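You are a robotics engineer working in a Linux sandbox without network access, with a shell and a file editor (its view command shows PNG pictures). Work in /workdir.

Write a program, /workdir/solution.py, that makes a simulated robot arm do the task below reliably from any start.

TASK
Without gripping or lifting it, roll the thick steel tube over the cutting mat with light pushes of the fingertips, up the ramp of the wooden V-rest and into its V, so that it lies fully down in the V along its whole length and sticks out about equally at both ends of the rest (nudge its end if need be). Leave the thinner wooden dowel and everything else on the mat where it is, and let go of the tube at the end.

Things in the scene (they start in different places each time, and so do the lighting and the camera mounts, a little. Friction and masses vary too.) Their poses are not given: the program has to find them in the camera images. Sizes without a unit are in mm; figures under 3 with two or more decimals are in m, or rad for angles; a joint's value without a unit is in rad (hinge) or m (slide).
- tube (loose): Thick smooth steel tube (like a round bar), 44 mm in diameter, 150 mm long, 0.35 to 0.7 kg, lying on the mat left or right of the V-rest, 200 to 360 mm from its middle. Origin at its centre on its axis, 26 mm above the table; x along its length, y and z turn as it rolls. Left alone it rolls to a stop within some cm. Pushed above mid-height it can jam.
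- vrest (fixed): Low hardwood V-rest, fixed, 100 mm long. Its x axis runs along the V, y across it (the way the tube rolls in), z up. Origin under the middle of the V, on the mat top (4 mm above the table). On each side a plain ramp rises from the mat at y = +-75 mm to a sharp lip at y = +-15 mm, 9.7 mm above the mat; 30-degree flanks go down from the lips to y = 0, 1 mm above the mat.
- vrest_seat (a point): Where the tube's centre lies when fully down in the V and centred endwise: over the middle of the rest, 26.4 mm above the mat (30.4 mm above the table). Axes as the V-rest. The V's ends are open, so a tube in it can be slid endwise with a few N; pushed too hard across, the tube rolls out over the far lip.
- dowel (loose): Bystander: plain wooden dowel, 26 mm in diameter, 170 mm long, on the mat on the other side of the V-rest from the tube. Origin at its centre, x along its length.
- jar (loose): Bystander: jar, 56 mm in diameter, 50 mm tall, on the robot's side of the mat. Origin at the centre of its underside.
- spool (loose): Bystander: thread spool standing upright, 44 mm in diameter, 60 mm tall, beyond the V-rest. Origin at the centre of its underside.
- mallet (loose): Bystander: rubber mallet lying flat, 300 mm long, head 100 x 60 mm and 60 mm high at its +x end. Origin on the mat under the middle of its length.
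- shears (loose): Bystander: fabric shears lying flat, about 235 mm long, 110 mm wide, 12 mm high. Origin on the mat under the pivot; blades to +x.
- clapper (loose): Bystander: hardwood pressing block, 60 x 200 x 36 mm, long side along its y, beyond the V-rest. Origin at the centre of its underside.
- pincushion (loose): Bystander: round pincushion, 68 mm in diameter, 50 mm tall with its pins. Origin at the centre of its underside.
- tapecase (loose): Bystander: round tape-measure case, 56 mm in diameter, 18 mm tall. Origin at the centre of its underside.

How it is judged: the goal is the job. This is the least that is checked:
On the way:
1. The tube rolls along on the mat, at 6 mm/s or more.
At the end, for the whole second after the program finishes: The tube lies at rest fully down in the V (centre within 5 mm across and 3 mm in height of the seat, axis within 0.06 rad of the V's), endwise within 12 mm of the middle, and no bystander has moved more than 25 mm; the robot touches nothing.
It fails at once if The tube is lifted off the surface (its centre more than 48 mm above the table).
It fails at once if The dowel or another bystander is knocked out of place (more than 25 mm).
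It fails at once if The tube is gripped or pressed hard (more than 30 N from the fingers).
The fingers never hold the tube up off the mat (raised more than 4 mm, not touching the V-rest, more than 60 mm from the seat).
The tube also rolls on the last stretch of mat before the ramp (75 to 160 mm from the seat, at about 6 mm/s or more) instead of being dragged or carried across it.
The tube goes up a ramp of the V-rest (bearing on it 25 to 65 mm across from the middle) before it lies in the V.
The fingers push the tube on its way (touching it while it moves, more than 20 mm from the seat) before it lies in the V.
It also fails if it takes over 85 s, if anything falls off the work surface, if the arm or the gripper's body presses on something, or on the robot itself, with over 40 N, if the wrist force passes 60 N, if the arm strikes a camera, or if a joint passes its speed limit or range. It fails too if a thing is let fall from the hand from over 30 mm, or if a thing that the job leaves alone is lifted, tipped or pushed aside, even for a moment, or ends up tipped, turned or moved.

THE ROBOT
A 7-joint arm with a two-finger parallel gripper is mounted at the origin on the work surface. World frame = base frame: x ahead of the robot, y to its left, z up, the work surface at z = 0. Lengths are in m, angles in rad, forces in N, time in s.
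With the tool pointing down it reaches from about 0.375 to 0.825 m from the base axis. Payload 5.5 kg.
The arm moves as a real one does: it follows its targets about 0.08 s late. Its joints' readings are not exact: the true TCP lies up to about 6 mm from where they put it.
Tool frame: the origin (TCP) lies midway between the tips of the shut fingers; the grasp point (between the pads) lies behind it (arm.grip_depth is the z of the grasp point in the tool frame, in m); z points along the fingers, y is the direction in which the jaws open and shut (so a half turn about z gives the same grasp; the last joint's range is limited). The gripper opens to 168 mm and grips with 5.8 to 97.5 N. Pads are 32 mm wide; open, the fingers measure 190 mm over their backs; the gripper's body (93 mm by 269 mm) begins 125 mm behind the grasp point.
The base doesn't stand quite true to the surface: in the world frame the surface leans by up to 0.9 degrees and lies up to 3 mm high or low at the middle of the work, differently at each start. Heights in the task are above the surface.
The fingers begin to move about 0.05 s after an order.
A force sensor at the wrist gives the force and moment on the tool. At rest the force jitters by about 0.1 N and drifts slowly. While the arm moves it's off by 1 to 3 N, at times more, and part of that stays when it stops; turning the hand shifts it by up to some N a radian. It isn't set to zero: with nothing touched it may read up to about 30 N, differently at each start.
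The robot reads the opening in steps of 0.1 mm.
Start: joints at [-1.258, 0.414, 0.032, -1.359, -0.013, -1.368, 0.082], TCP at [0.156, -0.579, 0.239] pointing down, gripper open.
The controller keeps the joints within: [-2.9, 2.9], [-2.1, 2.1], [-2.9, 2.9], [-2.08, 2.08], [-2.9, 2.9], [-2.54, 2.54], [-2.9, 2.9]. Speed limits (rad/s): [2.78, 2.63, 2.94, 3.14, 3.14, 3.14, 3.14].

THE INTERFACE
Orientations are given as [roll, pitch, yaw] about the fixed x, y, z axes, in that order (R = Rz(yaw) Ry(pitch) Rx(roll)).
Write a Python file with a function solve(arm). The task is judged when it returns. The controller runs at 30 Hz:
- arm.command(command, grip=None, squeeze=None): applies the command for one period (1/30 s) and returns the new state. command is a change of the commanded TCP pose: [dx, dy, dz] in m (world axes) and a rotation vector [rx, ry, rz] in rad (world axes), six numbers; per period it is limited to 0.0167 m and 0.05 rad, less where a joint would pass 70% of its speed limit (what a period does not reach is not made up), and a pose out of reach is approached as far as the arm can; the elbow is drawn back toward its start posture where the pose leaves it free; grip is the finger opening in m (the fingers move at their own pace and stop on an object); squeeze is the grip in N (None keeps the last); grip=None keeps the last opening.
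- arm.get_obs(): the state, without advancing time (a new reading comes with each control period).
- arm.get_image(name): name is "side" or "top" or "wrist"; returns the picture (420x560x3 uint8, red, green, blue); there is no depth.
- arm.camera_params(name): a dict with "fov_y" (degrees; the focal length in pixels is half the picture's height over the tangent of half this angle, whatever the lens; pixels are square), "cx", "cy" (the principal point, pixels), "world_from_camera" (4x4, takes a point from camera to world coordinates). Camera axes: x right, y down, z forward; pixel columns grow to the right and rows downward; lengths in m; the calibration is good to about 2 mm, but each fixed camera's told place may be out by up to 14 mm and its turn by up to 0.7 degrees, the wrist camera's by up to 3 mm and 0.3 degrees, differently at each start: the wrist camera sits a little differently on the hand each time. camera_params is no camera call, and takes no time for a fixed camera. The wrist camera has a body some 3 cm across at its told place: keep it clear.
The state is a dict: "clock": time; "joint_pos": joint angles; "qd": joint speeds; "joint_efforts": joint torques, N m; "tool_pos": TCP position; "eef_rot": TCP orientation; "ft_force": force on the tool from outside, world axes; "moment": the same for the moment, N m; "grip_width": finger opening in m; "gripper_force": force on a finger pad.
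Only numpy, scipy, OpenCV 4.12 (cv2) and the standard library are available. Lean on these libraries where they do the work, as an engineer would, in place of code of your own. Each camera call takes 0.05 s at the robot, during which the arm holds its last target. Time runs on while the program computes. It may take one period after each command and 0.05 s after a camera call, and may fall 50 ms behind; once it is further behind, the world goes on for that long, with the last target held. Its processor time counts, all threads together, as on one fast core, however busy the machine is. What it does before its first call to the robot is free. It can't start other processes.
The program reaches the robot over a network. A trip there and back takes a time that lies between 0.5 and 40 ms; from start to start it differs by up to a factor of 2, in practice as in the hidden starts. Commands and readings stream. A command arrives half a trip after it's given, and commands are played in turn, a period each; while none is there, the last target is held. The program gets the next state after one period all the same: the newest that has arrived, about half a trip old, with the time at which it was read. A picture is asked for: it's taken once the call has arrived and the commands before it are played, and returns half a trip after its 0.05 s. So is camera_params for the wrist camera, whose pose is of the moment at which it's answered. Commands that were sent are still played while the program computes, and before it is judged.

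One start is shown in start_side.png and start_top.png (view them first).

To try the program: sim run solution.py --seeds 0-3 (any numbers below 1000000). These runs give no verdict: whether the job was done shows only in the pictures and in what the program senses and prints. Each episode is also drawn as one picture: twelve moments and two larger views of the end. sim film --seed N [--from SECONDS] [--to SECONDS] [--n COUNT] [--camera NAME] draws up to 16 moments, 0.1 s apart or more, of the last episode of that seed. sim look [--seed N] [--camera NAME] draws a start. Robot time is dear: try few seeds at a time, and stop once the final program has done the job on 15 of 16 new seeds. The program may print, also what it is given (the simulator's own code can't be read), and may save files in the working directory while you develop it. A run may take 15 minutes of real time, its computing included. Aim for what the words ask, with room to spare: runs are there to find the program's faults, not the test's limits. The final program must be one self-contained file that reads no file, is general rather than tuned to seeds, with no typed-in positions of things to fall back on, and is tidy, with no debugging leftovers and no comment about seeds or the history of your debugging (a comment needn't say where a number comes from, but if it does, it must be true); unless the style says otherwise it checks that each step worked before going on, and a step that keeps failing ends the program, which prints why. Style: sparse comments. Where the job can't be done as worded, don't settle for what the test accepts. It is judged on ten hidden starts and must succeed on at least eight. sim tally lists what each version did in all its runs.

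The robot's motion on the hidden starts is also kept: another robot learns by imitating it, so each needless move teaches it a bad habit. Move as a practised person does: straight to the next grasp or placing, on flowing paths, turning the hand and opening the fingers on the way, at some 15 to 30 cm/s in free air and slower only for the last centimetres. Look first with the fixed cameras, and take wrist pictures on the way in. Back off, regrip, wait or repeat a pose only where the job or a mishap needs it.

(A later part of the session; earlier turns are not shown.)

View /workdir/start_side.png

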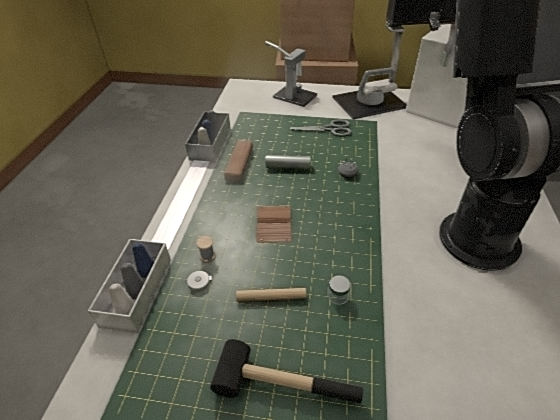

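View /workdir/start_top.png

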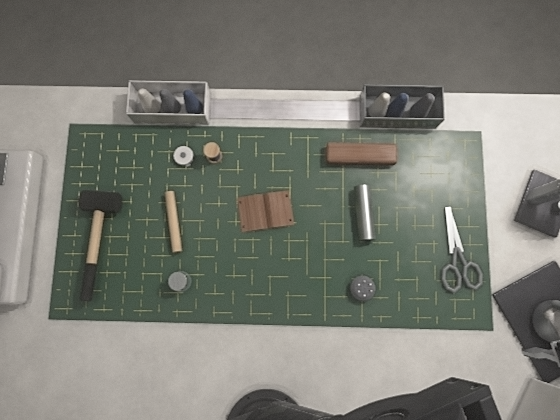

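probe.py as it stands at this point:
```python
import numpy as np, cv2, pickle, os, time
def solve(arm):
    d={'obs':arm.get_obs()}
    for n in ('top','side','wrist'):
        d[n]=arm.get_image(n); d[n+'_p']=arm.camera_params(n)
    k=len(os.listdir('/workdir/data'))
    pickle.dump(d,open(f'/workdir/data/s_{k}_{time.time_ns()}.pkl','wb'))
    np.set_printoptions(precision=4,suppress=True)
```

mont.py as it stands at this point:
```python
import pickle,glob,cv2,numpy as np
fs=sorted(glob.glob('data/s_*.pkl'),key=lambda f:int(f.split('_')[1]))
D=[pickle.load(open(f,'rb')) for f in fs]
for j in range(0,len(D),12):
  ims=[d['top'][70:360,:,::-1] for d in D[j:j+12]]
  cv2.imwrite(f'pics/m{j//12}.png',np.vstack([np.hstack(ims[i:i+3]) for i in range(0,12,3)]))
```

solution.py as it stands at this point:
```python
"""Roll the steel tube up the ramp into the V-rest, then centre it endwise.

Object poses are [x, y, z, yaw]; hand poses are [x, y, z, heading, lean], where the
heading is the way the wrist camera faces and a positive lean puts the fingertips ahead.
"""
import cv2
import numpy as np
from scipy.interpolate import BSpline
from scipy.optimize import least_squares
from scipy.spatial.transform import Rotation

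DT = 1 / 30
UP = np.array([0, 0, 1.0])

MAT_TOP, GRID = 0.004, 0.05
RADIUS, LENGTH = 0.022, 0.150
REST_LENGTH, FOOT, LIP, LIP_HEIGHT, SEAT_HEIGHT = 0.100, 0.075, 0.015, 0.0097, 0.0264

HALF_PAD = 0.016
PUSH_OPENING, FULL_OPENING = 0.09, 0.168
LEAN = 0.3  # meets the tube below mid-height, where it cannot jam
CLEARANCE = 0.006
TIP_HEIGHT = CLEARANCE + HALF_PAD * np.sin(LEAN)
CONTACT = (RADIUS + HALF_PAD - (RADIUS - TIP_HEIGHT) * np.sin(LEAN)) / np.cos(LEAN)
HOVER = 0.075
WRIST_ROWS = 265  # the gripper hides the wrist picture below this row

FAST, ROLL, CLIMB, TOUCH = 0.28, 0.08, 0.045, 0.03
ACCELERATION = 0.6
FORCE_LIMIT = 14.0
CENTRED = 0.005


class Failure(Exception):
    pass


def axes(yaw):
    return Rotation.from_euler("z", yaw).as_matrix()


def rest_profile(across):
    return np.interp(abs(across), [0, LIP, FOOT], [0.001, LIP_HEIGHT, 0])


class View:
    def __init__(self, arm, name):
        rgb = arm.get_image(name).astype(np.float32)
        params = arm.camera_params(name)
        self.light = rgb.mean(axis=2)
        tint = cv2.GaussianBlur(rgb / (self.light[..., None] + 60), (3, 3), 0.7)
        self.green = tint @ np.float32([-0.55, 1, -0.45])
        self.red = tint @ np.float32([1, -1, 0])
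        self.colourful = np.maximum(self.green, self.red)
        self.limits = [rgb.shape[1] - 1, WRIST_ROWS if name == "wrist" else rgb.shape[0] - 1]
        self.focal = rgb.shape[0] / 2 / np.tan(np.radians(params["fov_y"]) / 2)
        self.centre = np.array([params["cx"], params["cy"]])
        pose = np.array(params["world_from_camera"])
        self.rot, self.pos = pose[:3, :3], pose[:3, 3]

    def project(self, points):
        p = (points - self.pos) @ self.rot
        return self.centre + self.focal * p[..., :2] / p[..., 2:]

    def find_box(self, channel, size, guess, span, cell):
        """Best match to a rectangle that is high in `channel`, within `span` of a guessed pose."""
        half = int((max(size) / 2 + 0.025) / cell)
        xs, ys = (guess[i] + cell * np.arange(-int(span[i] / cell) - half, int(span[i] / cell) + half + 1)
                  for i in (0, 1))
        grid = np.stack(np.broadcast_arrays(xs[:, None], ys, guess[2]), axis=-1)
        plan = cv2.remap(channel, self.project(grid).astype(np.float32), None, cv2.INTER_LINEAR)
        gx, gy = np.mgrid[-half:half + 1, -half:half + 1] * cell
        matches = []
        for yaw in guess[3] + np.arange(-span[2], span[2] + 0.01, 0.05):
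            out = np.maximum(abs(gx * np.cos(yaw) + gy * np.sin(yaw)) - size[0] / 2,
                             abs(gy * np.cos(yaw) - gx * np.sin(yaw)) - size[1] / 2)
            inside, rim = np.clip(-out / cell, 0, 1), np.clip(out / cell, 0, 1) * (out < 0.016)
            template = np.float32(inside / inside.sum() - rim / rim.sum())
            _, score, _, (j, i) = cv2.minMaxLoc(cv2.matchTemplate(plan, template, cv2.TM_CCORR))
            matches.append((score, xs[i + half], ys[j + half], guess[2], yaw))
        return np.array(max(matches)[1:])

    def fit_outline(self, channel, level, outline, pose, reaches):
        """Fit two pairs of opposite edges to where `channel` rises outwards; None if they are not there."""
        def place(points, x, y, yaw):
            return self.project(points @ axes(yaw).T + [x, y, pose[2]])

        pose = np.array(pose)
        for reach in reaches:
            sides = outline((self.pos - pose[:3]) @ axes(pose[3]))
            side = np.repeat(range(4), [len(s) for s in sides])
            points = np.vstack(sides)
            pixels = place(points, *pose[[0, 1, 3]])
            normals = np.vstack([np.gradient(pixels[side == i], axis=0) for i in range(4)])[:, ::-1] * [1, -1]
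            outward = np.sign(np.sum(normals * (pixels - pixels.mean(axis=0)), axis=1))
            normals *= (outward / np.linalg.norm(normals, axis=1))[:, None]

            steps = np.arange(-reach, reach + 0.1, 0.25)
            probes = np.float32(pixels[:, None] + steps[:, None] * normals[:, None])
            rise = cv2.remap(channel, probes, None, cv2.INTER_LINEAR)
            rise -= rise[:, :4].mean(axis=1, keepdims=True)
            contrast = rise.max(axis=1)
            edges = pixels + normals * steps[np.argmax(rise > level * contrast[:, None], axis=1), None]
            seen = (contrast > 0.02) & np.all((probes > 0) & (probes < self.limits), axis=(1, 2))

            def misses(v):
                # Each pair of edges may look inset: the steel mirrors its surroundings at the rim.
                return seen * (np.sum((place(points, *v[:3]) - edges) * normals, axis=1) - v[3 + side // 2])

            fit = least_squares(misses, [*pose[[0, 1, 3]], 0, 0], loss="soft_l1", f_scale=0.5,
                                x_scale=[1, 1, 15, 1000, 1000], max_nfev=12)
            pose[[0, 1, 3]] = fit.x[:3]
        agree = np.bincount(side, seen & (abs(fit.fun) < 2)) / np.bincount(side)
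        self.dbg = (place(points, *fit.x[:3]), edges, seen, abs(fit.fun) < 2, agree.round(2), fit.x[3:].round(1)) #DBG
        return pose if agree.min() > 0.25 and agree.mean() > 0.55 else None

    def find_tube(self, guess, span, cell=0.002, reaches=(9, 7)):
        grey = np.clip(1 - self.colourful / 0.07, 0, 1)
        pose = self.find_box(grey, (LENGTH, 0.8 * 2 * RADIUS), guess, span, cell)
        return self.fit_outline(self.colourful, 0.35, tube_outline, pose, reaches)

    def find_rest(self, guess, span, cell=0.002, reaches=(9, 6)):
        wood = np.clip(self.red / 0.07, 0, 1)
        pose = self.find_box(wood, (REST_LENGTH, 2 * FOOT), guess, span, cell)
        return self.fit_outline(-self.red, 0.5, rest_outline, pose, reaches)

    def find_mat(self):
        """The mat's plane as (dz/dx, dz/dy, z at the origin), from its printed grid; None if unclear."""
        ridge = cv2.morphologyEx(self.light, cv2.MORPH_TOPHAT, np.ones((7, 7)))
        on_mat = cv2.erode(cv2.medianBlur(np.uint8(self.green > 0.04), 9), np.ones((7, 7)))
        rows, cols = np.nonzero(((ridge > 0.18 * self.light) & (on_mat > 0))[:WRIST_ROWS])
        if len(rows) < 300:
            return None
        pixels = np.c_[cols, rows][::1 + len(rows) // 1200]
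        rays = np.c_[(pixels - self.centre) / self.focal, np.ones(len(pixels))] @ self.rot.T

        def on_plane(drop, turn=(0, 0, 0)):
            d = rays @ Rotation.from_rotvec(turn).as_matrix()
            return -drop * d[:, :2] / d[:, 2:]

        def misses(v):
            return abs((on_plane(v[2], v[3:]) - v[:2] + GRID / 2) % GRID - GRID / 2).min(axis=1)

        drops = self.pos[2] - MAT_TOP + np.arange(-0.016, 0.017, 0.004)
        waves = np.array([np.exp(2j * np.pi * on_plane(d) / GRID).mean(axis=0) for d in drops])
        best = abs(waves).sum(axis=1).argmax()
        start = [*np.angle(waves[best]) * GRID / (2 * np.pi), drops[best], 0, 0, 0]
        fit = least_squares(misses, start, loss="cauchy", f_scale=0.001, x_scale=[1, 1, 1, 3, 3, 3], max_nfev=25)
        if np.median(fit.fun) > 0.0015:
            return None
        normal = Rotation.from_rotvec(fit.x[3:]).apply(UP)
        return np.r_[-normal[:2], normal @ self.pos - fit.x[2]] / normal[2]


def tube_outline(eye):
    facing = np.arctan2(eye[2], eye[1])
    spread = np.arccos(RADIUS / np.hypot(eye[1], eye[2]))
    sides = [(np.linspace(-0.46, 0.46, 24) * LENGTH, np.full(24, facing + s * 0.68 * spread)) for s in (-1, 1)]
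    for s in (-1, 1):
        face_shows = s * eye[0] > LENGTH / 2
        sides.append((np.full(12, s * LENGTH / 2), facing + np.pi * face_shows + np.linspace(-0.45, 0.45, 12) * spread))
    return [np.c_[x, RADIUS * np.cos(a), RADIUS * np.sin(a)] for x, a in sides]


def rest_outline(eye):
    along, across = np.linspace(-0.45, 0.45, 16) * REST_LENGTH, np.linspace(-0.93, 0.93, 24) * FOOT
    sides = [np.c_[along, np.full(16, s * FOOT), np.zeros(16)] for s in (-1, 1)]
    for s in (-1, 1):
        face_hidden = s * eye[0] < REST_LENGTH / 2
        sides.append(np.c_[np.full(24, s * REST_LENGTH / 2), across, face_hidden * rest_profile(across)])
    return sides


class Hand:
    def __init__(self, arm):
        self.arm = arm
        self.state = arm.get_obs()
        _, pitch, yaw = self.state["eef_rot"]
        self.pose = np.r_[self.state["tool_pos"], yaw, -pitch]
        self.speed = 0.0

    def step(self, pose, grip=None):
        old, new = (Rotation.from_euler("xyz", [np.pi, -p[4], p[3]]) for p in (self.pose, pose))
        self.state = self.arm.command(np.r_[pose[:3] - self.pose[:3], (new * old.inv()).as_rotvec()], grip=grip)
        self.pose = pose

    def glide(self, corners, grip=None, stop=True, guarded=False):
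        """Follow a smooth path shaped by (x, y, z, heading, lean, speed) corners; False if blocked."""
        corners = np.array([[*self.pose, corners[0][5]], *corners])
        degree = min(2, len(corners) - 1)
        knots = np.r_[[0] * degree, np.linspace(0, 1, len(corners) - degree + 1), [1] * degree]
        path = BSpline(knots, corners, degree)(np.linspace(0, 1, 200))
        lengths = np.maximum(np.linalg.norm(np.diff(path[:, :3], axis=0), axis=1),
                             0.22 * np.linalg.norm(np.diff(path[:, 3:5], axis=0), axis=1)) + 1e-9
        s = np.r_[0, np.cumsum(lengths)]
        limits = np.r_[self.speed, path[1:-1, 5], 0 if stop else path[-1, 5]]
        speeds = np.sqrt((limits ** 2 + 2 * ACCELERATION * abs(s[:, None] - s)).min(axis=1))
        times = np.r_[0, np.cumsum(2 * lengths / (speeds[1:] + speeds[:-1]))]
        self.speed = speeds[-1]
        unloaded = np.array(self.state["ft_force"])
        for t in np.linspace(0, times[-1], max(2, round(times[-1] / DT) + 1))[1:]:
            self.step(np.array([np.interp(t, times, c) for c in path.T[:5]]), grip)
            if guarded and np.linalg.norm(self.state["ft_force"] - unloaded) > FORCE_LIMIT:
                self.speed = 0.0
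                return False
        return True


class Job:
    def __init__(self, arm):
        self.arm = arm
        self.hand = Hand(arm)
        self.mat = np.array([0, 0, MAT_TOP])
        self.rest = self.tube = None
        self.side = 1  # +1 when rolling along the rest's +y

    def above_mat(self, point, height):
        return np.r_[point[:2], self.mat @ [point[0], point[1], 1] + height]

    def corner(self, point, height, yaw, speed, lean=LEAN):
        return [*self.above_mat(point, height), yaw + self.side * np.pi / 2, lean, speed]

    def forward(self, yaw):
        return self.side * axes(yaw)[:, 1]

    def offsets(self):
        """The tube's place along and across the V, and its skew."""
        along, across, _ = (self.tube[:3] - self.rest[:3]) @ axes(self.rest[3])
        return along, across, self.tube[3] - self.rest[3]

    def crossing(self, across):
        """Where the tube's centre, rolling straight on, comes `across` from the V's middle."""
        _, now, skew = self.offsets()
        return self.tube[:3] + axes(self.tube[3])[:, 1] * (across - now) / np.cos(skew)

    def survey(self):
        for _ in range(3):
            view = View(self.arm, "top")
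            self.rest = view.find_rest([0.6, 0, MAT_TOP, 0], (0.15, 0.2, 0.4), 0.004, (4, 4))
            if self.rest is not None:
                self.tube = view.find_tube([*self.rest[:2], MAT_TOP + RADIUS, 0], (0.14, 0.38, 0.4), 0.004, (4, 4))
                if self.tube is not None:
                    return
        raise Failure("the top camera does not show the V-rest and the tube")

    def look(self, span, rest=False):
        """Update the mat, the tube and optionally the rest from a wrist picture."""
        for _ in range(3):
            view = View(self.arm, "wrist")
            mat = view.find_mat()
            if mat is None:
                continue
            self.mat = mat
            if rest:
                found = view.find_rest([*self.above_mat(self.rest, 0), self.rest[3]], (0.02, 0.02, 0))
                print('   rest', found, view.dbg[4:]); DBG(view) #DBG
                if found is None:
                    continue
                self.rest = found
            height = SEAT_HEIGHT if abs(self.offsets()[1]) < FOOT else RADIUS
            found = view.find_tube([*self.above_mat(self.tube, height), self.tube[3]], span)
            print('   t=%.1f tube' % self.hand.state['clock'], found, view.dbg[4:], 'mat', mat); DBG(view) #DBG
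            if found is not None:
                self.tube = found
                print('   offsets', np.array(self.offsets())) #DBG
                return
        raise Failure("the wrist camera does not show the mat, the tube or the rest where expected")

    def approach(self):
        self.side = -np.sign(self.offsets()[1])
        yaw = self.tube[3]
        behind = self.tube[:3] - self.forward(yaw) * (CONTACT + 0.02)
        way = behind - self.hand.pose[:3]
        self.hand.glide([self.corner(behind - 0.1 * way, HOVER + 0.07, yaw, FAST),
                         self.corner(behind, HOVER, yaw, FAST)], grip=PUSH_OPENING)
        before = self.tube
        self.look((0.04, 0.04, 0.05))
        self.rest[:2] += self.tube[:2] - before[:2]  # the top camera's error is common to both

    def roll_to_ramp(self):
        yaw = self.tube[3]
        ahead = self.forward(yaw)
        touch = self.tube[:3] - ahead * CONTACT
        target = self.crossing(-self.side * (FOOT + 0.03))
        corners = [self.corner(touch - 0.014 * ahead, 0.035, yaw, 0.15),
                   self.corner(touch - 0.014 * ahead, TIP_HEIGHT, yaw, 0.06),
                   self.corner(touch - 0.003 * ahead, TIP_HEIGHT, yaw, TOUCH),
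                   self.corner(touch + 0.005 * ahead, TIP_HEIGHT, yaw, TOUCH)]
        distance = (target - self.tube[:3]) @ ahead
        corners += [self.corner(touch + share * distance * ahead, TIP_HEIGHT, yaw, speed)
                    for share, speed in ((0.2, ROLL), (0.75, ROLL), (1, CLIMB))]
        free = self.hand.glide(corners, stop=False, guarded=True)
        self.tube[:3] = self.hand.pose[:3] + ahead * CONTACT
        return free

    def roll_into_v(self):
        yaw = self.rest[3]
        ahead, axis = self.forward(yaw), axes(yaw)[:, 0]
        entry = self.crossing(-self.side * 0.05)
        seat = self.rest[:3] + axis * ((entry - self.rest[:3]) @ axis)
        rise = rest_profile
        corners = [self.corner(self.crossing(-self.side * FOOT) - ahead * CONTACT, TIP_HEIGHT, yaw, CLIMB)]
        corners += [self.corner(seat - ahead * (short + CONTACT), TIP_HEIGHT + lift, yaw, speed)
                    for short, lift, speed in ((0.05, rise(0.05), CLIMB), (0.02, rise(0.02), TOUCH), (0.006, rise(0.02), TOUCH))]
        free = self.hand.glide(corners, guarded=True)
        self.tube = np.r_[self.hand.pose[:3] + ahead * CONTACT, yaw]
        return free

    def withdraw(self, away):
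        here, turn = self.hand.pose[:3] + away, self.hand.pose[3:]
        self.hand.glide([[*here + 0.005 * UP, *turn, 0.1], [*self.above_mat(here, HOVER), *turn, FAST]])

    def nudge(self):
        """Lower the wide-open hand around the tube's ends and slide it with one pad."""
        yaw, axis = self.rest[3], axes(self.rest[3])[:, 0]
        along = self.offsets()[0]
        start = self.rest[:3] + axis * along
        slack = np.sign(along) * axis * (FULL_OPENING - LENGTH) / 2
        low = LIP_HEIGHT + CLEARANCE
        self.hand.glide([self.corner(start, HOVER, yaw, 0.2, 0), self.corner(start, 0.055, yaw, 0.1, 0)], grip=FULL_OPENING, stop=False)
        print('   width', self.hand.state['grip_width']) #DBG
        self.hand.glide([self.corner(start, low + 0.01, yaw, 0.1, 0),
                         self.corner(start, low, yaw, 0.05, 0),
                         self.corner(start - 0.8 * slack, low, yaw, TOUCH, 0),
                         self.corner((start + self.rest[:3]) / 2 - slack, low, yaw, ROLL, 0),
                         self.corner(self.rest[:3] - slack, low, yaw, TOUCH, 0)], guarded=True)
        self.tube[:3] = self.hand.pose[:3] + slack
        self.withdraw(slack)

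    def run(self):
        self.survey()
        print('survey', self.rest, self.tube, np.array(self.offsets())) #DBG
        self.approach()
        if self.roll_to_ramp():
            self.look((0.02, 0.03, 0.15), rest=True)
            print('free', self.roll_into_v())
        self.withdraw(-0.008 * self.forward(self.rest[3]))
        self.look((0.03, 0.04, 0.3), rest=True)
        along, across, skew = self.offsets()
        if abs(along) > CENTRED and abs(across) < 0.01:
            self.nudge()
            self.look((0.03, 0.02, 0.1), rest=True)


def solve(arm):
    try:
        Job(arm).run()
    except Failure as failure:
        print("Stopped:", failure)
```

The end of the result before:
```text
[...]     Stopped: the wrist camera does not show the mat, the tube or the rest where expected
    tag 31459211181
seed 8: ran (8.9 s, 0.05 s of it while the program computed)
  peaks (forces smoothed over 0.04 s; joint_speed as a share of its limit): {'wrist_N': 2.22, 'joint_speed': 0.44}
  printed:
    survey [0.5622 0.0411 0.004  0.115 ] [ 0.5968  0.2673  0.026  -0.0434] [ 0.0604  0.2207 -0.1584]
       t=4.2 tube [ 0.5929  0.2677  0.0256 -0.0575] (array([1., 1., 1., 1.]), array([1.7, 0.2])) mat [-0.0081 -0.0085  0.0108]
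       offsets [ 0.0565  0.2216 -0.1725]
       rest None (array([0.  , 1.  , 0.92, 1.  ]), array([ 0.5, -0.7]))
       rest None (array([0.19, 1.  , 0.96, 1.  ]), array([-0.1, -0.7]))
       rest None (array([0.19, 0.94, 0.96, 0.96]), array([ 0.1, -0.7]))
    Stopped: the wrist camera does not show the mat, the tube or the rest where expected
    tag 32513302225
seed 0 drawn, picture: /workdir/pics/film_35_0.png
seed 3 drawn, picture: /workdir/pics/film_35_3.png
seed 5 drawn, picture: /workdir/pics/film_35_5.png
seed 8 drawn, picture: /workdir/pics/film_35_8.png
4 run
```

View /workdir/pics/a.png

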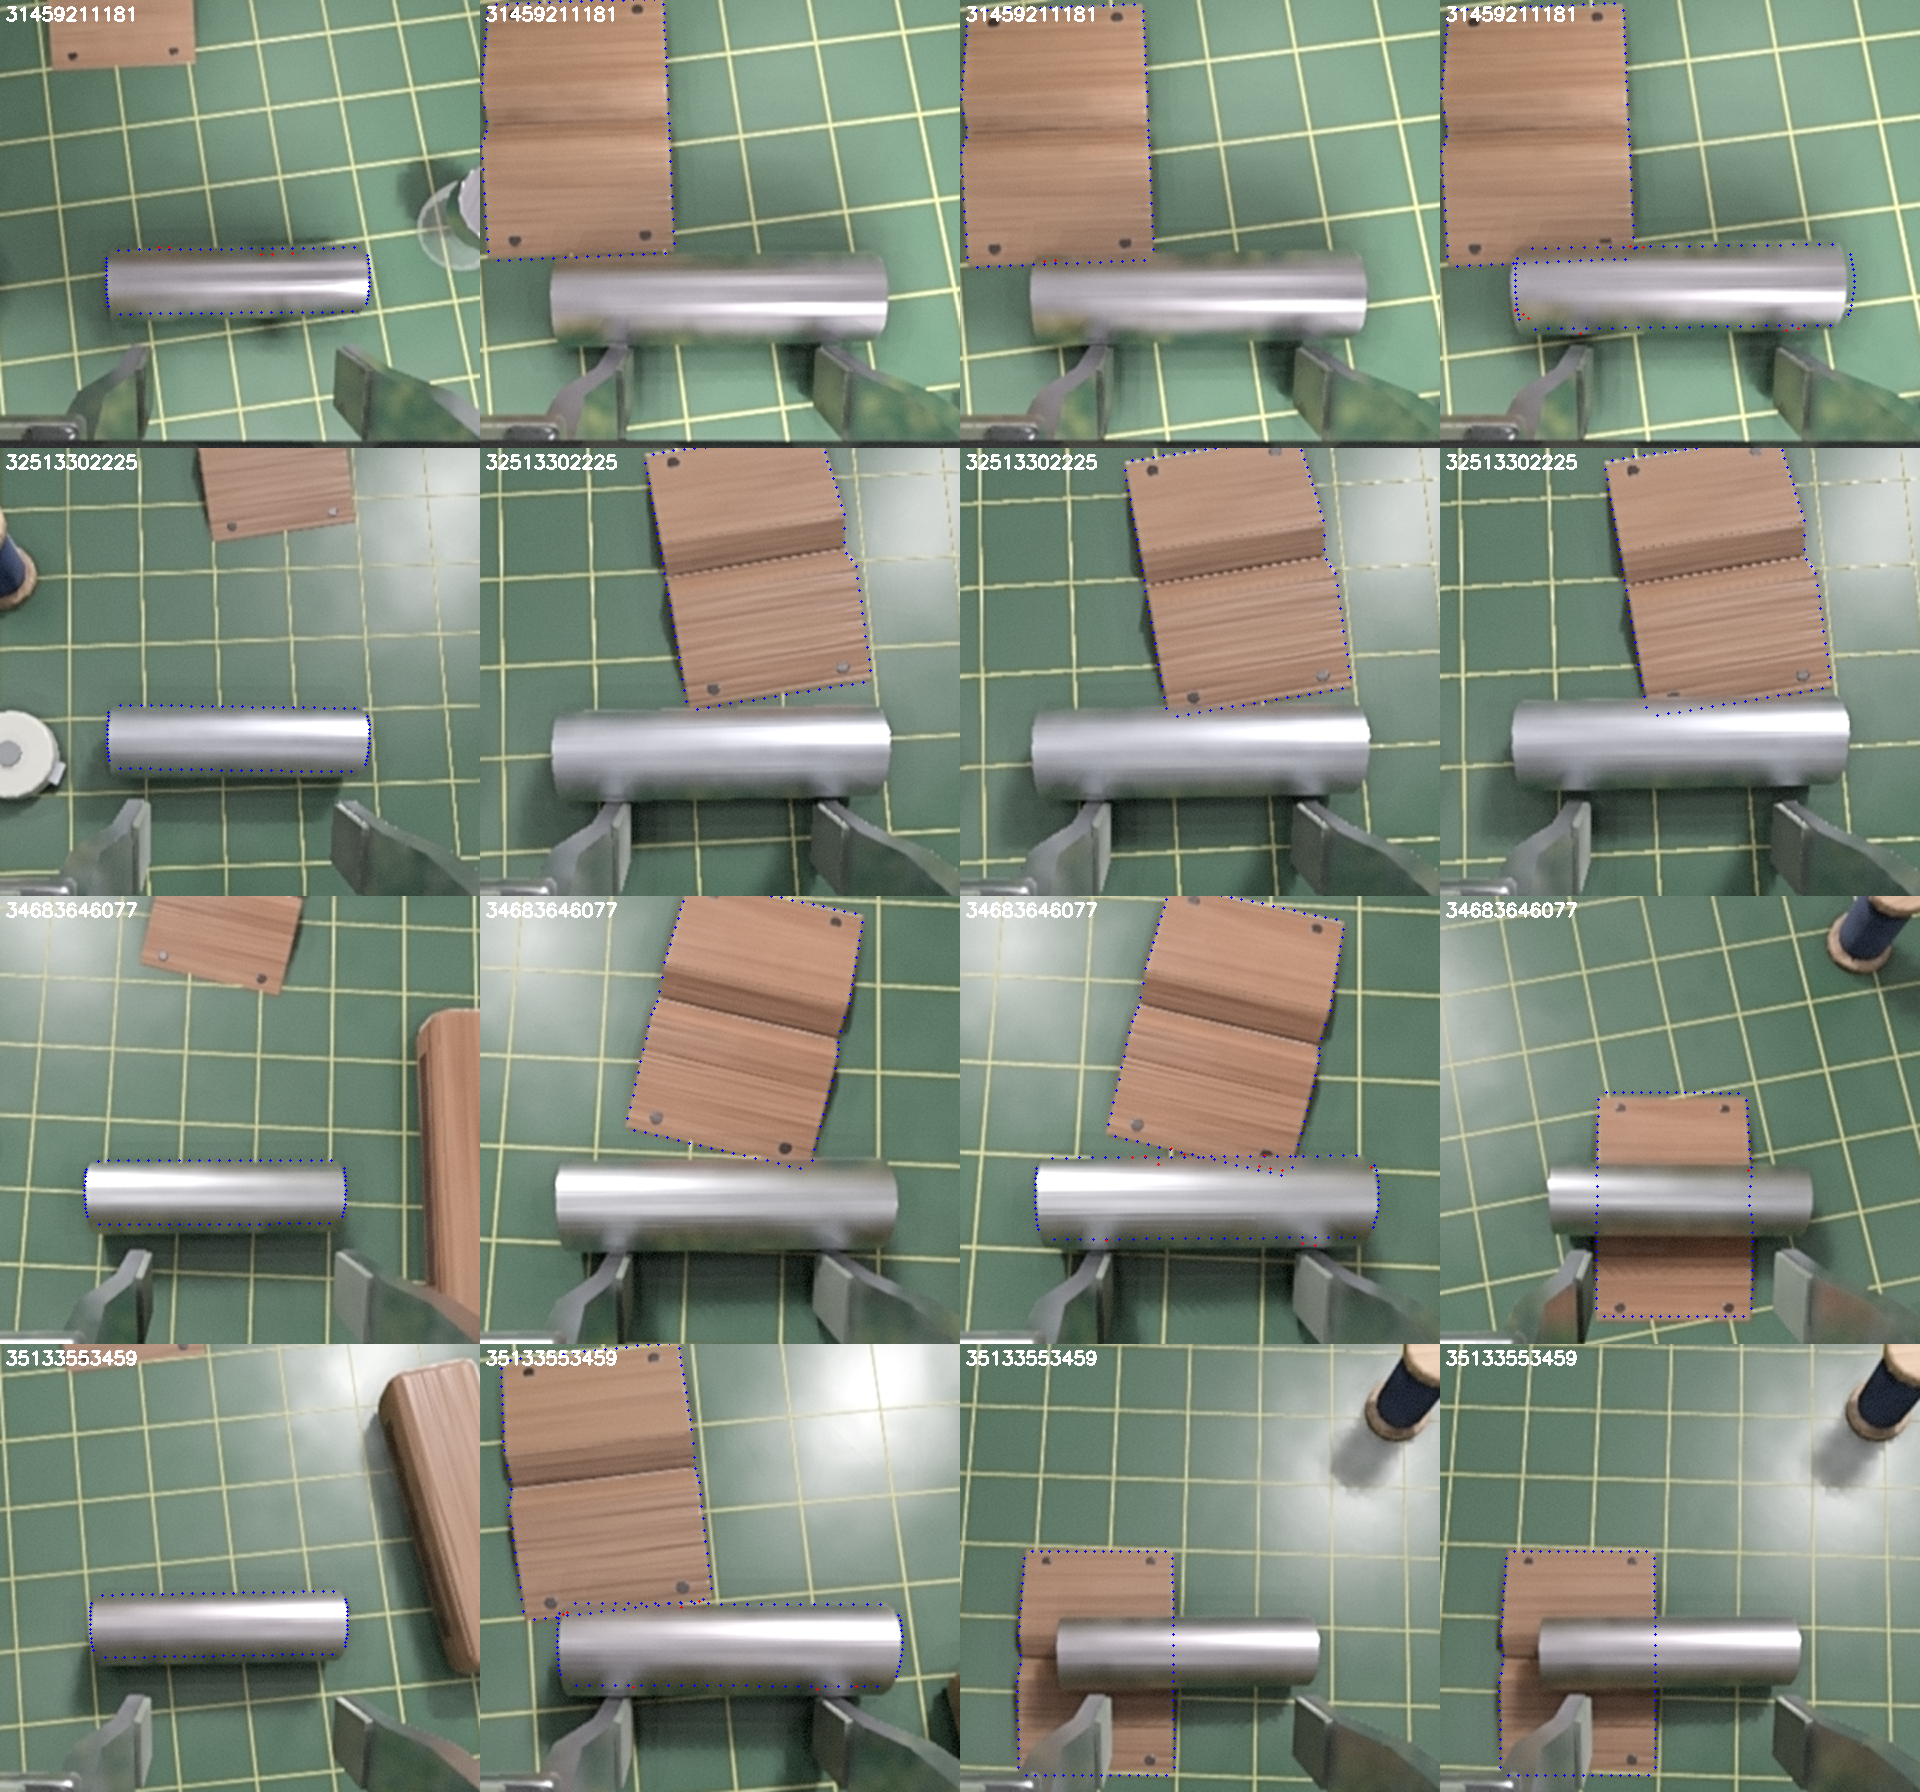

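```bash
cd /workdir; cat > t5.py <<'E'
import pickle,glob
from solution import *
np.set_printoptions(precision=4,suppress=True,linewidth=200,legacy='1.25')
class F:
    def __init__(s,sh): s.s=sh
    def get_image(s,n): return s.s[2]
    def camera_params(s,n): return s.s[3]
ims=[]
for tag,k in (('31459211181',4),('35133553459',3),('34683646077',5),('32513302225',2)):
    shots,log,dbg=pickle.load(open(f'data/r_{tag}.pkl','rb'))
    v=View(F(shots[k]),'wrist')
    ims.append(cv2.resize(cv2.applyColorMap(np.clip(60+v.colourful*1200,0,255).astype(np.uint8),cv2.COLORMAP_JET)[100:280,160:460],None,fx=3,fy=3))
    print([ (s[1], round(log[s[1]-1][1]['clock'],3), round(log[min(s[1],len(log)-1)][1]['clock'],3)) for s in shots[1:]])
    if tag=='31459211181': print(v.colourful[180,400:425], v.colourful[180,195:220])
cv2.imwrite('pics/a.png',np.vstack([np.hstack(ims[:2]),np.hstack(ims[2:])]))
import matplotlib
E
python3 t5.py; python3 - <<'E'
import pickle,numpy as np
np.set_printoptions(precision=3,suppress=True,linewidth=200)
for tag in ('35133553459','34683646077'):
  shots,log,dbg=pickle.load(open(f'/workdir/data/r_{tag}.pkl','rb'))
  f0=log[shots[1][1]+25][1]['ft_force']
  for c,o in log[shots[1][1]::6]: print('%.2f'%o['clock'],o['tool_pos'],(o['ft_force']-f0).round(1))
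E
```

View /workdir/pics/a.png

```text
[(122, 4.142, 4.308), (212, 7.275, 7.275), (212, 7.275, 7.275), (212, 7.275, 7.275)]
[0.0233 0.0238 0.0238 0.0236 0.0237 0.0235 0.0237 0.0236 0.0238 0.0236 0.0212 0.0147 0.0022 0.0109 0.0422 0.0776 0.1048 0.1218 0.1297 0.1351 0.1364 0.1362 0.1363 0.1372 0.1367] [ 0.1184  0.1185  0.1177  0.1171  0.1143  0.1101  0.1014  0.0816  0.0517  0.0195 -0.002   0.0108  0.0183  0.0214  0.0227  0.0247  0.0256  0.0258  0.0255  0.026   0.026   0.0264  0.0265  0.0263
  0.0259]
[(82, 2.808, 2.975), (196, 6.742, 6.908), (293, 10.108, 10.108), (293, 10.108, 10.108), (293, 10.108, 10.108)]
[(86, 2.983, 3.125), (176, 6.092, 6.35), (176, 6.092, 6.35), (280, 9.783, 9.783), (280, 9.783, 9.783)]
[(123, 4.225, 4.392), (208, 7.192, 7.192), (208, 7.192, 7.192), (208, 7.192, 7.192)]
2.98 [ 0.58  -0.373  0.08 ] [-1.  -1.2  0.6]
3.17 [ 0.581 -0.373  0.078] [-0.6 -0.3  2.2]
3.38 [ 0.577 -0.365  0.054] [-1.4 -0.7  0.4]
3.58 [ 0.574 -0.357  0.026] [-1.8  0.5  0.8]
3.77 [ 0.575 -0.354  0.01 ] [-0.4 -1.1  0.5]
3.98 [ 0.575 -0.344  0.009] [-0.6 -0.9  1.2]
4.17 [ 0.577 -0.34   0.011] [-0.2 -1.1  0.9]
4.38 [ 0.577 -0.333  0.011] [-0.6 -1.4  1. ]
4.58 [ 0.578 -0.323  0.011] [-0.8 -0.8  1.3]
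4.78 [ 0.579 -0.311  0.011] [-1.2 -1.9  0.9]
4.97 [ 0.58  -0.296  0.012] [-1.2 -0.7  0.8]
5.17 [ 0.582 -0.281  0.011] [-0.5 -1.7  1. ]
5.38 [ 0.583 -0.265  0.011] [ 0.1 -0.8  1.2]
5.58 [ 0.585 -0.249  0.011] [-0.2 -1.   1.1]
5.78 [ 0.586 -0.234  0.011] [-0.2 -1.3  0.9]
5.97 [ 0.587 -0.219  0.011] [-0.3  0.   0.9]
6.17 [ 0.589 -0.204  0.011] [-1.1 -1.7  1. ]
6.38 [ 0.59  -0.191  0.011] [-0.8 -0.2  0.1]
6.58 [ 0.591 -0.18   0.011] [-0.9 -0.5  1.3]
6.91 [ 0.592 -0.165  0.011] [-0.5 -0.   0.8]
7.11 [ 0.593 -0.162  0.012] [ 0.5 -0.7  0.2]
7.31 [ 0.597 -0.154  0.014] [-0.7 -1.7  0.9]
7.51 [ 0.598 -0.144  0.013] [ 0.3 -1.7  0.8]
7.71 [ 0.601 -0.135  0.014] [-0.7 -2.5  1.1]
7.91 [ 0.603 -0.126  0.015] [-1.5 -2.9  1.9]
8.11 [ 0.604 -0.116  0.016] [ 0.3 -3.2  2.1]
8.31 [ 0.603 -0.108  0.018] [-0.9 -3.3  2.1]
8.51 [ 0.603 -0.1    0.02 ] [ 0.2 -1.5  1.8]
8.71 [ 0.603 -0.093  0.021] [-0.1 -1.9  0.8]
8.91 [ 0.603 -0.086  0.022] [-0.  -2.9  1.4]
9.11 [ 0.603 -0.079  0.022] [ 0.2 -1.2  0.6]
9.31 [ 0.603 -0.073  0.023] [-1.  -1.4  1.2]
9.51 [ 0.602 -0.067  0.023] [-0.8 -2.7  0.8]
9.71 [ 0.602 -0.066  0.024] [-0.7 -1.1 -0.8]
9.91 [ 0.602 -0.071  0.049] [-0.1 -1.   1.5]
10.11 [ 0.605 -0.074  0.077] [-0.7 -0.1  2.2]
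3.12 [ 0.581 -0.312  0.08 ] [ 0.  -0.9  0.5]
3.33 [ 0.583 -0.314  0.078] [ 1.9 -2.   2.8]
3.52 [ 0.575 -0.311  0.052] [ 0.9 -0.7 -0.2]
3.73 [ 0.57  -0.308  0.025] [-1.  -1.   0.7]
3.92 [ 0.57  -0.302  0.012] [-0.2 -0.5 -0.5]
4.12 [ 0.57  -0.294  0.013] [ 0.5 -1.5  0.9]
4.33 [ 0.571 -0.29   0.014] [-0.  -1.1  1.1]
4.53 [ 0.57  -0.281  0.014] [ 0.7 -0.8  0.8]
4.72 [ 0.57  -0.269  0.014] [ 0.6 -1.4  1.3]
4.92 [ 0.569 -0.254  0.015] [ 0.7 -1.   1.8]
5.12 [ 0.568 -0.238  0.015] [-1.1 -1.2  0.4]
5.33 [ 0.568 -0.222  0.015] [ 0.2 -1.   0.2]
5.53 [ 0.567 -0.207  0.015] [ 0.2 -1.2  2. ]
5.72 [ 0.566 -0.193  0.015] [ 1.1 -1.7  1.8]
5.92 [ 0.566 -0.18   0.015] [ 1.  -1.   2.2]
6.35 [ 0.565 -0.165  0.015] [ 0.2 -1.1  1. ]
6.55 [ 0.564 -0.163  0.014] [-0.8 -1.8  0.6]
6.75 [ 0.562 -0.158  0.016] [ 0.1 -1.8  1.5]
6.95 [ 0.561 -0.151  0.016] [-0.2 -1.5  1.8]
7.15 [ 0.559 -0.145  0.016] [ 0.  -0.6  2.1]
7.35 [ 0.558 -0.138  0.017] [ 0.1 -1.4  1.7]
7.55 [ 0.556 -0.129  0.018] [ 0.  -2.1  1.4]
7.75 [ 0.556 -0.12   0.02 ] [-1.3 -2.1  2. ]
7.95 [ 0.556 -0.111  0.021] [-1.  -2.1  1.9]
8.15 [ 0.557 -0.103  0.022] [-1.5 -2.7  1.6]
8.35 [ 0.558 -0.095  0.024] [-1.4 -3.   2.2]
8.55 [ 0.56  -0.089  0.025] [-0.6 -2.5  1.5]
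8.75 [ 0.561 -0.082  0.025] [-0.1 -1.5  1.7]
8.95 [ 0.562 -0.076  0.026] [-1.5 -1.3  0.9]
9.15 [ 0.563 -0.07   0.026] [-0.1 -0.4  1.4]
9.35 [ 0.563 -0.068  0.027] [ 1.7 -1.   0.2]
9.55 [ 0.561 -0.071  0.048] [ 0.  -0.6 -0.6]
9.75 [ 0.564 -0.075  0.078] [-0.3 -0.9  2.8]
Traceback (most recent call last):
  File "/workdir/t5.py", line 16, in <module>
    import matplotlib
ModuleNotFoundError: No module named 'matplotlib'
```

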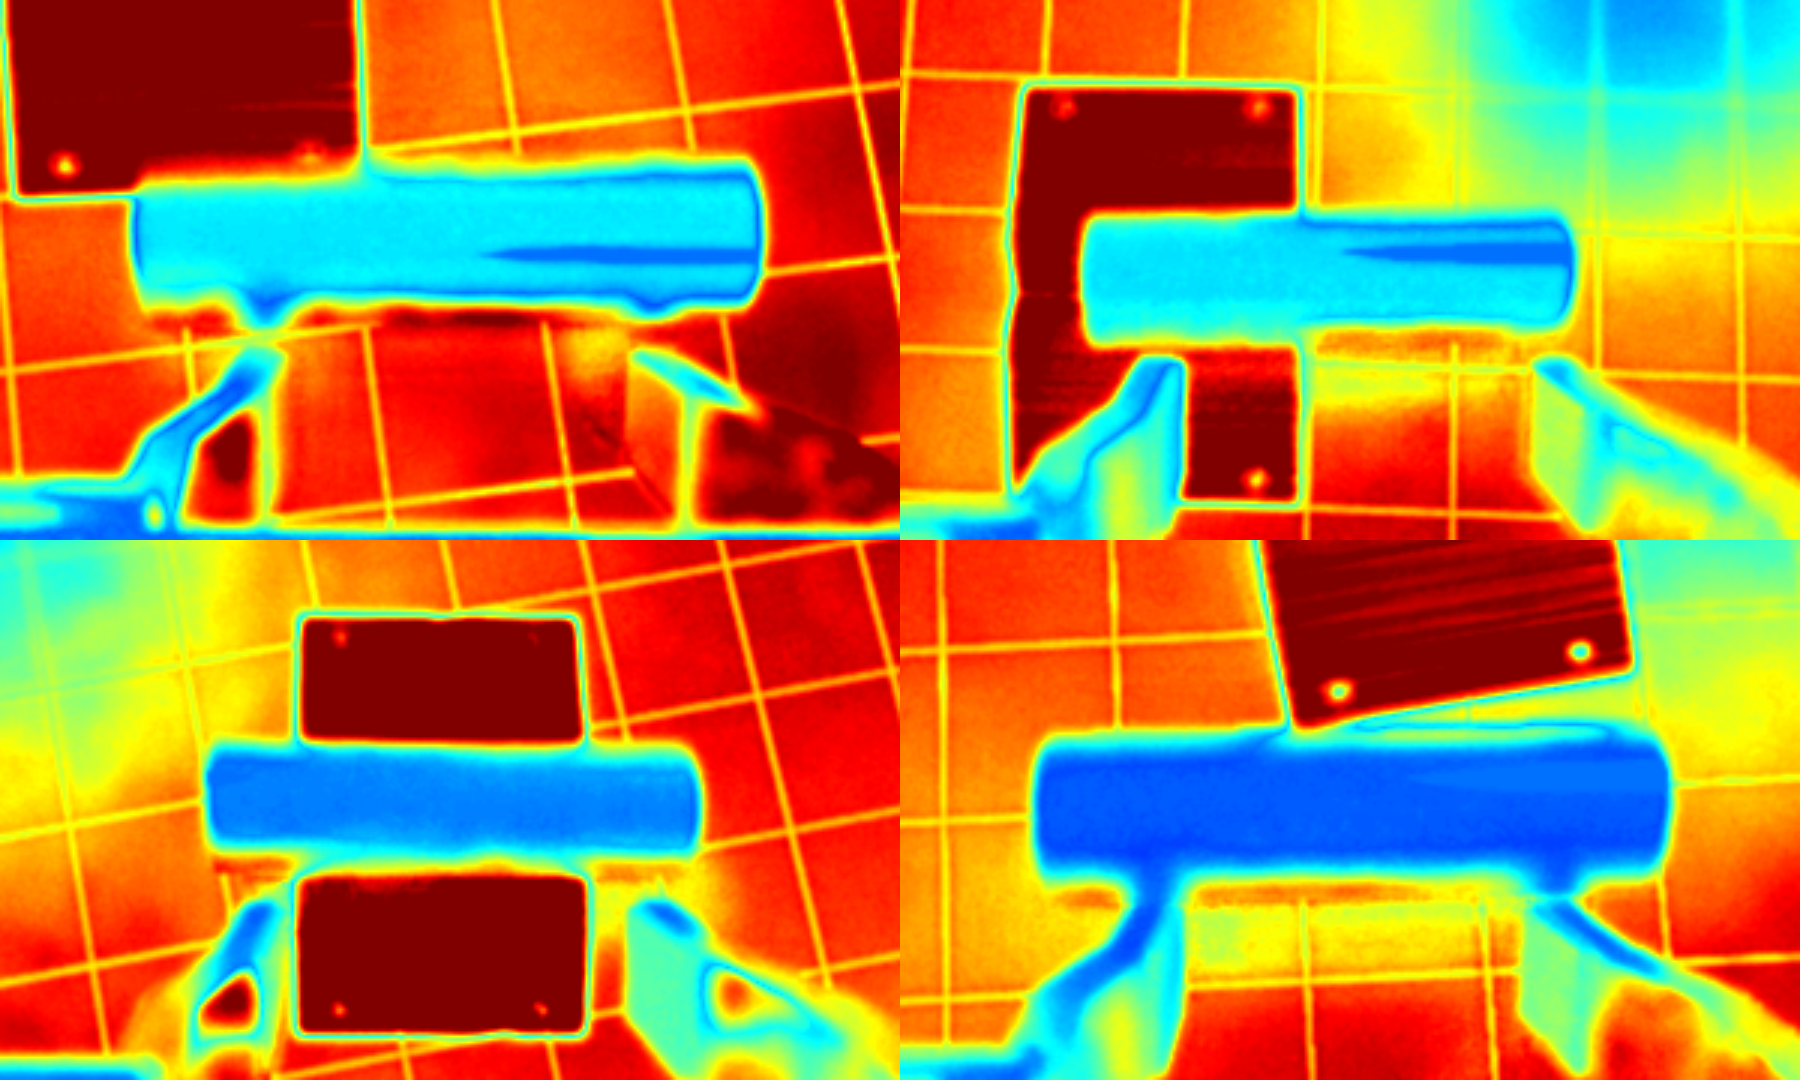

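```bash
cd /workdir; python3 - <<'E'
s=open('solution.py').read()
s=s.replace('''        rgb = arm.get_image(name).astype(np.float32)
        params = arm.camera_params(name)
''','''        params = arm.camera_params(name)
        rgb = arm.get_image(name).astype(np.float32)
''')
s=s.replace('''                return seen * (np.sum((place(points, *v[:3]) - edges) * normals, axis=1) - v[3 + side // 2])
''','''                gaps = np.sum((place(points, *v[:3]) - edges) * normals, axis=1) - v[3 + side // 2]
                return np.r_[seen * gaps, v[3:]]
''')
s=s.replace('''        agree = np.bincount(side, seen & (abs(fit.fun) < 2)) / np.bincount(side)
''','''        agree = np.bincount(side, seen & (abs(fit.fun[:-2]) < 2)) / np.bincount(side)
''').replace("abs(fit.fun) < 2, agree","abs(fit.fun[:-2]) < 2, agree")
s=s.replace("agree.min() > 0.25 and agree.mean() > 0.55","agree.reshape(2, 2).max(axis=1).min() > 0.5 and agree.mean() > 0.45")
s=s.replace("reaches=(9, 7)","reaches=(14, 9, 7)")
open('solution.py','w').write(s)
E
sim run probe.py --seeds 24-63 | grep -c ran
cat > t6.py <<'E'
import pickle,glob
from solution import *
np.set_printoptions(precision=3,suppress=True,linewidth=200,legacy='1.25')
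class F:
    def __init__(s,d): s.d=d
    def get_obs(s): return s.d['obs']
    def get_image(s,n): return s.d[n]
    def camera_params(s,n): return s.d[n+'_p']
fs=sorted(glob.glob('data/s_*.pkl'),key=lambda f:int(f.split('_')[1]))
A=[]
for k,f in enumerate(fs):
    a=F(pickle.load(open(f,'rb'))); j=Job(a)
    try: j.survey()
    except Failure: print(k,'FAIL',j.rest); continue
    v=View(a,'top'); t=j.tube; al,ac,sk=j.offsets(); j.side=-np.sign(ac)
    miss=((j.crossing(-j.side*.05)-j.rest[:3])@axes(j.rest[3]))[0]
    S,X=np.meshgrid(np.arange(-.06,abs(ac)-.08,.002),np.arange(.08,.2,.001),indexing='ij')
    cl=[]
    for sg in (1,-1):
        P=t[:3]+S[...,None]*j.forward(t[3])+sg*X[...,None]*axes(t[3])[:,0]; P[...,2]=.022
        g=cv2.remap(cv2.medianBlur(v.green,5),v.project(P).astype(np.float32),None,1)
        m=(g<.015)&(X>.086); cl.append(X[m].min()-.075 if m.any() else .2)
    A.append([*j.rest[[0,1,3]],*t[[0,1,3]],miss,sk,*cl]); print(k,np.array(A[-1]))
A=np.array(A); A[:,4]=abs(A[:,4]); print(A.min(0),A.max(0),A.std(0),sep='\n')
E
python3 t6.py
```

```text
40
0 [ 0.588 -0.022 -0.199  0.581 -0.255  0.04  -0.004  0.239  0.057  0.085]
1 [ 0.56   0.064  0.174  0.565 -0.29  -0.026  0.004 -0.2    0.042  0.086]
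2 [ 0.569 -0.017 -0.167  0.571 -0.271 -0.113  0.033  0.054  0.069  0.072]
3 [ 0.547 -0.035  0.035  0.588 -0.316 -0.107  0.064 -0.141  0.036  0.011]
4 [ 0.587  0.031 -0.105  0.546  0.272 -0.146 -0.074 -0.04   0.083  0.051]
5 [ 0.587  0.003 -0.174  0.582 -0.275 -0.091  0.025  0.083  0.036  0.11 ]
6 [ 0.577  0.038 -0.106  0.59  -0.286  0.065  0.001  0.171  0.03   0.106]
7 [ 0.57  -0.019 -0.041  0.596  0.286 -0.052  0.01  -0.011  0.025  0.109]
8 [ 0.606 -0.015  0.11   0.601  0.312  0.08   0.022 -0.031  0.046  0.104]
9 [ 0.562  0.041  0.115  0.597  0.267 -0.043  0.033 -0.158  0.04   0.122]
10 [ 0.596 -0.027 -0.147  0.565 -0.252  0.056 -0.035  0.203  0.069  0.078]
11 [ 0.532 -0.    -0.185  0.533  0.304 -0.092 -0.032  0.093  0.077  0.066]
12 [ 0.556  0.053 -0.135  0.594 -0.254 -0.111  0.074  0.024  0.04   0.118]
13 [ 0.606  0.045 -0.104  0.609 -0.244 -0.127  0.039 -0.024  0.025  0.113]
14 [ 0.588 -0.001  0.154  0.575  0.296  0.041  0.005 -0.112  0.042  0.099]
15 [ 0.582  0.038 -0.183  0.577  0.266 -0.061 -0.026  0.122  0.048  0.086]
16 [ 0.576 -0.022 -0.059  0.541  0.286  0.008 -0.036  0.067  0.073  0.066]
17 [ 0.566 -0.017 -0.062  0.536 -0.276  0.076 -0.044  0.138  0.078  0.054]
18 [ 0.567  0.028 -0.169  0.603  0.289  0.015  0.031  0.184  0.023  0.113]
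19 [ 0.555 -0.015  0.018  0.564  0.246  0.101  0.031  0.083  0.056  0.101]
20 [ 0.575  0.056 -0.17   0.568  0.306  0.008 -0.014  0.177  0.075  0.083]
21 [ 0.6    0.022 -0.168  0.593  0.325 -0.101 -0.041  0.067  0.044  0.103]
22 [ 0.559 -0.035  0.055  0.567  0.308  0.058  0.028  0.003  0.046  0.1  ]
23 [ 0.582  0.004 -0.163  0.582 -0.296 -0.104  0.034  0.058  0.031  0.098]
24 [ 0.549  0.008  0.005  0.576 -0.243 -0.103  0.047 -0.108  0.042  0.093]
25 [ 0.591 -0.024 -0.066  0.57  -0.26  -0.08  -0.003 -0.014  0.071  0.086]
26 [ 0.538 -0.051 -0.048  0.539 -0.298  0.067 -0.01   0.115  0.079  0.054]
27 [ 0.552 -0.022  0.072  0.575  0.285 -0.097  0.001 -0.17   0.032  0.102]
28 [ 0.587  0.053 -0.181  0.572 -0.252  0.12  -0.038  0.301  0.048  0.091]
29 [ 0.541 -0.012  0.043  0.573  0.295 -0.097  0.008 -0.14   0.034  0.102]
30 [ 0.541  0.001 -0.087  0.543 -0.295 -0.022  0.012  0.065  0.082  0.068]
31 [ 0.611 -0.041 -0.019  0.616 -0.292 -0.094  0.025 -0.074  0.02   0.2  ]
32 [ 0.566  0.007 -0.1    0.551 -0.282 -0.007 -0.008  0.093  0.066  0.074]
33 [ 0.549  0.029 -0.063  0.584  0.334  0.043  0.043  0.106  0.041  0.102]
34 [0.536 0.027 0.067 0.566 0.288 0.084 0.05  0.016 0.042 0.101]
35 [ 0.562 -0.005  0.182  0.547  0.253  0.095  0.014 -0.087  0.081  0.079]
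36 [ 0.591  0.017  0.091  0.563 -0.306 -0.102 -0.004 -0.193  0.063  0.085]
37 [ 0.578 -0.016  0.054  0.607  0.261 -0.02   0.026 -0.074  0.041  0.119]
38 [ 0.548 -0.015 -0.034  0.553 -0.311  0.063 -0.009  0.097  0.082  0.065]
39 [ 0.573  0.001 -0.072  0.577  0.296 -0.089 -0.021 -0.017  0.053  0.096]
40 [ 0.586  0.035  0.129  0.582  0.281  0.002  0.002 -0.128  0.04   0.116]
41 [ 0.565  0.009 -0.181  0.565  0.293 -0.064 -0.024  0.117  0.041  0.105]
42 [ 0.592 -0.013  0.071  0.553 -0.293  0.064 -0.057 -0.007  0.087  0.063]
43 [ 0.577 -0.041  0.139  0.566 -0.283 -0.068 -0.005 -0.207  0.056  0.088]
44 [ 0.587 -0.007  0.129  0.583  0.289  0.022  0.008 -0.106  0.048  0.093]
45 [ 0.556 -0.023  0.193  0.592 -0.272 -0.05   0.037 -0.243  0.057  0.101]
46 [ 0.595 -0.048  0.052  0.573 -0.27   0.023 -0.029 -0.029  0.068  0.076]
47 [ 0.597  0.039 -0.155  0.584 -0.29   0.083 -0.029  0.238  0.063  0.072]
48 [ 0.573 -0.001  0.07   0.592  0.291  0.006  0.024 -0.064  0.045  0.106]
49 [ 0.562  0.008  0.038  0.569 -0.305  0.101 -0.022  0.063  0.065  0.081]
50 [ 0.575  0.021  0.191  0.553 -0.308  0.004 -0.033 -0.187  0.063  0.075]
51 [ 0.595 -0.006 -0.117  0.589  0.278  0.045 -0.001  0.162  0.036  0.108]
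52 [ 0.581 -0.006 -0.194  0.56  -0.269 -0.103  0.011  0.091  0.074  0.072]
53 [ 0.538  0.01   0.183  0.542  0.277  0.031  0.021 -0.152  0.082  0.069]
54 [ 0.564 -0.006  0.034  0.555  0.272 -0.099 -0.03  -0.133  0.083  0.072]
55 [ 0.575  0.04  -0.12   0.558  0.299  0.085 -0.005  0.206  0.058  0.105]
56 [ 0.592 -0.059  0.084  0.585 -0.309 -0.053 -0.001 -0.137  0.052  0.086]
57 [ 0.584 -0.001 -0.07   0.569  0.261  0.034 -0.011  0.105  0.057  0.077]
58 [ 0.562  0.03  -0.11   0.593  0.25  -0.088  0.011  0.022  0.024  0.109]
59 [ 0.576  0.023 -0.052  0.554  0.251  0.096 -0.007  0.148  0.077  0.074]
60 [ 0.573 -0.052  0.194  0.578 -0.297  0.096 -0.024 -0.097  0.072  0.08 ]
61 [0.566 0.02  0.072 0.574 0.302 0.096 0.034 0.024 0.043 0.094]
62 [ 0.559  0.019 -0.083  0.565  0.298  0.064  0.017  0.147  0.04   0.111]
63 [ 0.559  0.031  0.004  0.554 -0.273 -0.058  0.009 -0.062  0.076  0.082]
[ 0.532 -0.059 -0.199  0.533  0.243 -0.146 -0.074 -0.243  0.02   0.011]
[0.611 0.064 0.194 0.616 0.334 0.12  0.074 0.301 0.087 0.2  ]
[0.019 0.029 0.119 0.019 0.021 0.076 0.029 0.129 0.018 0.024]
```

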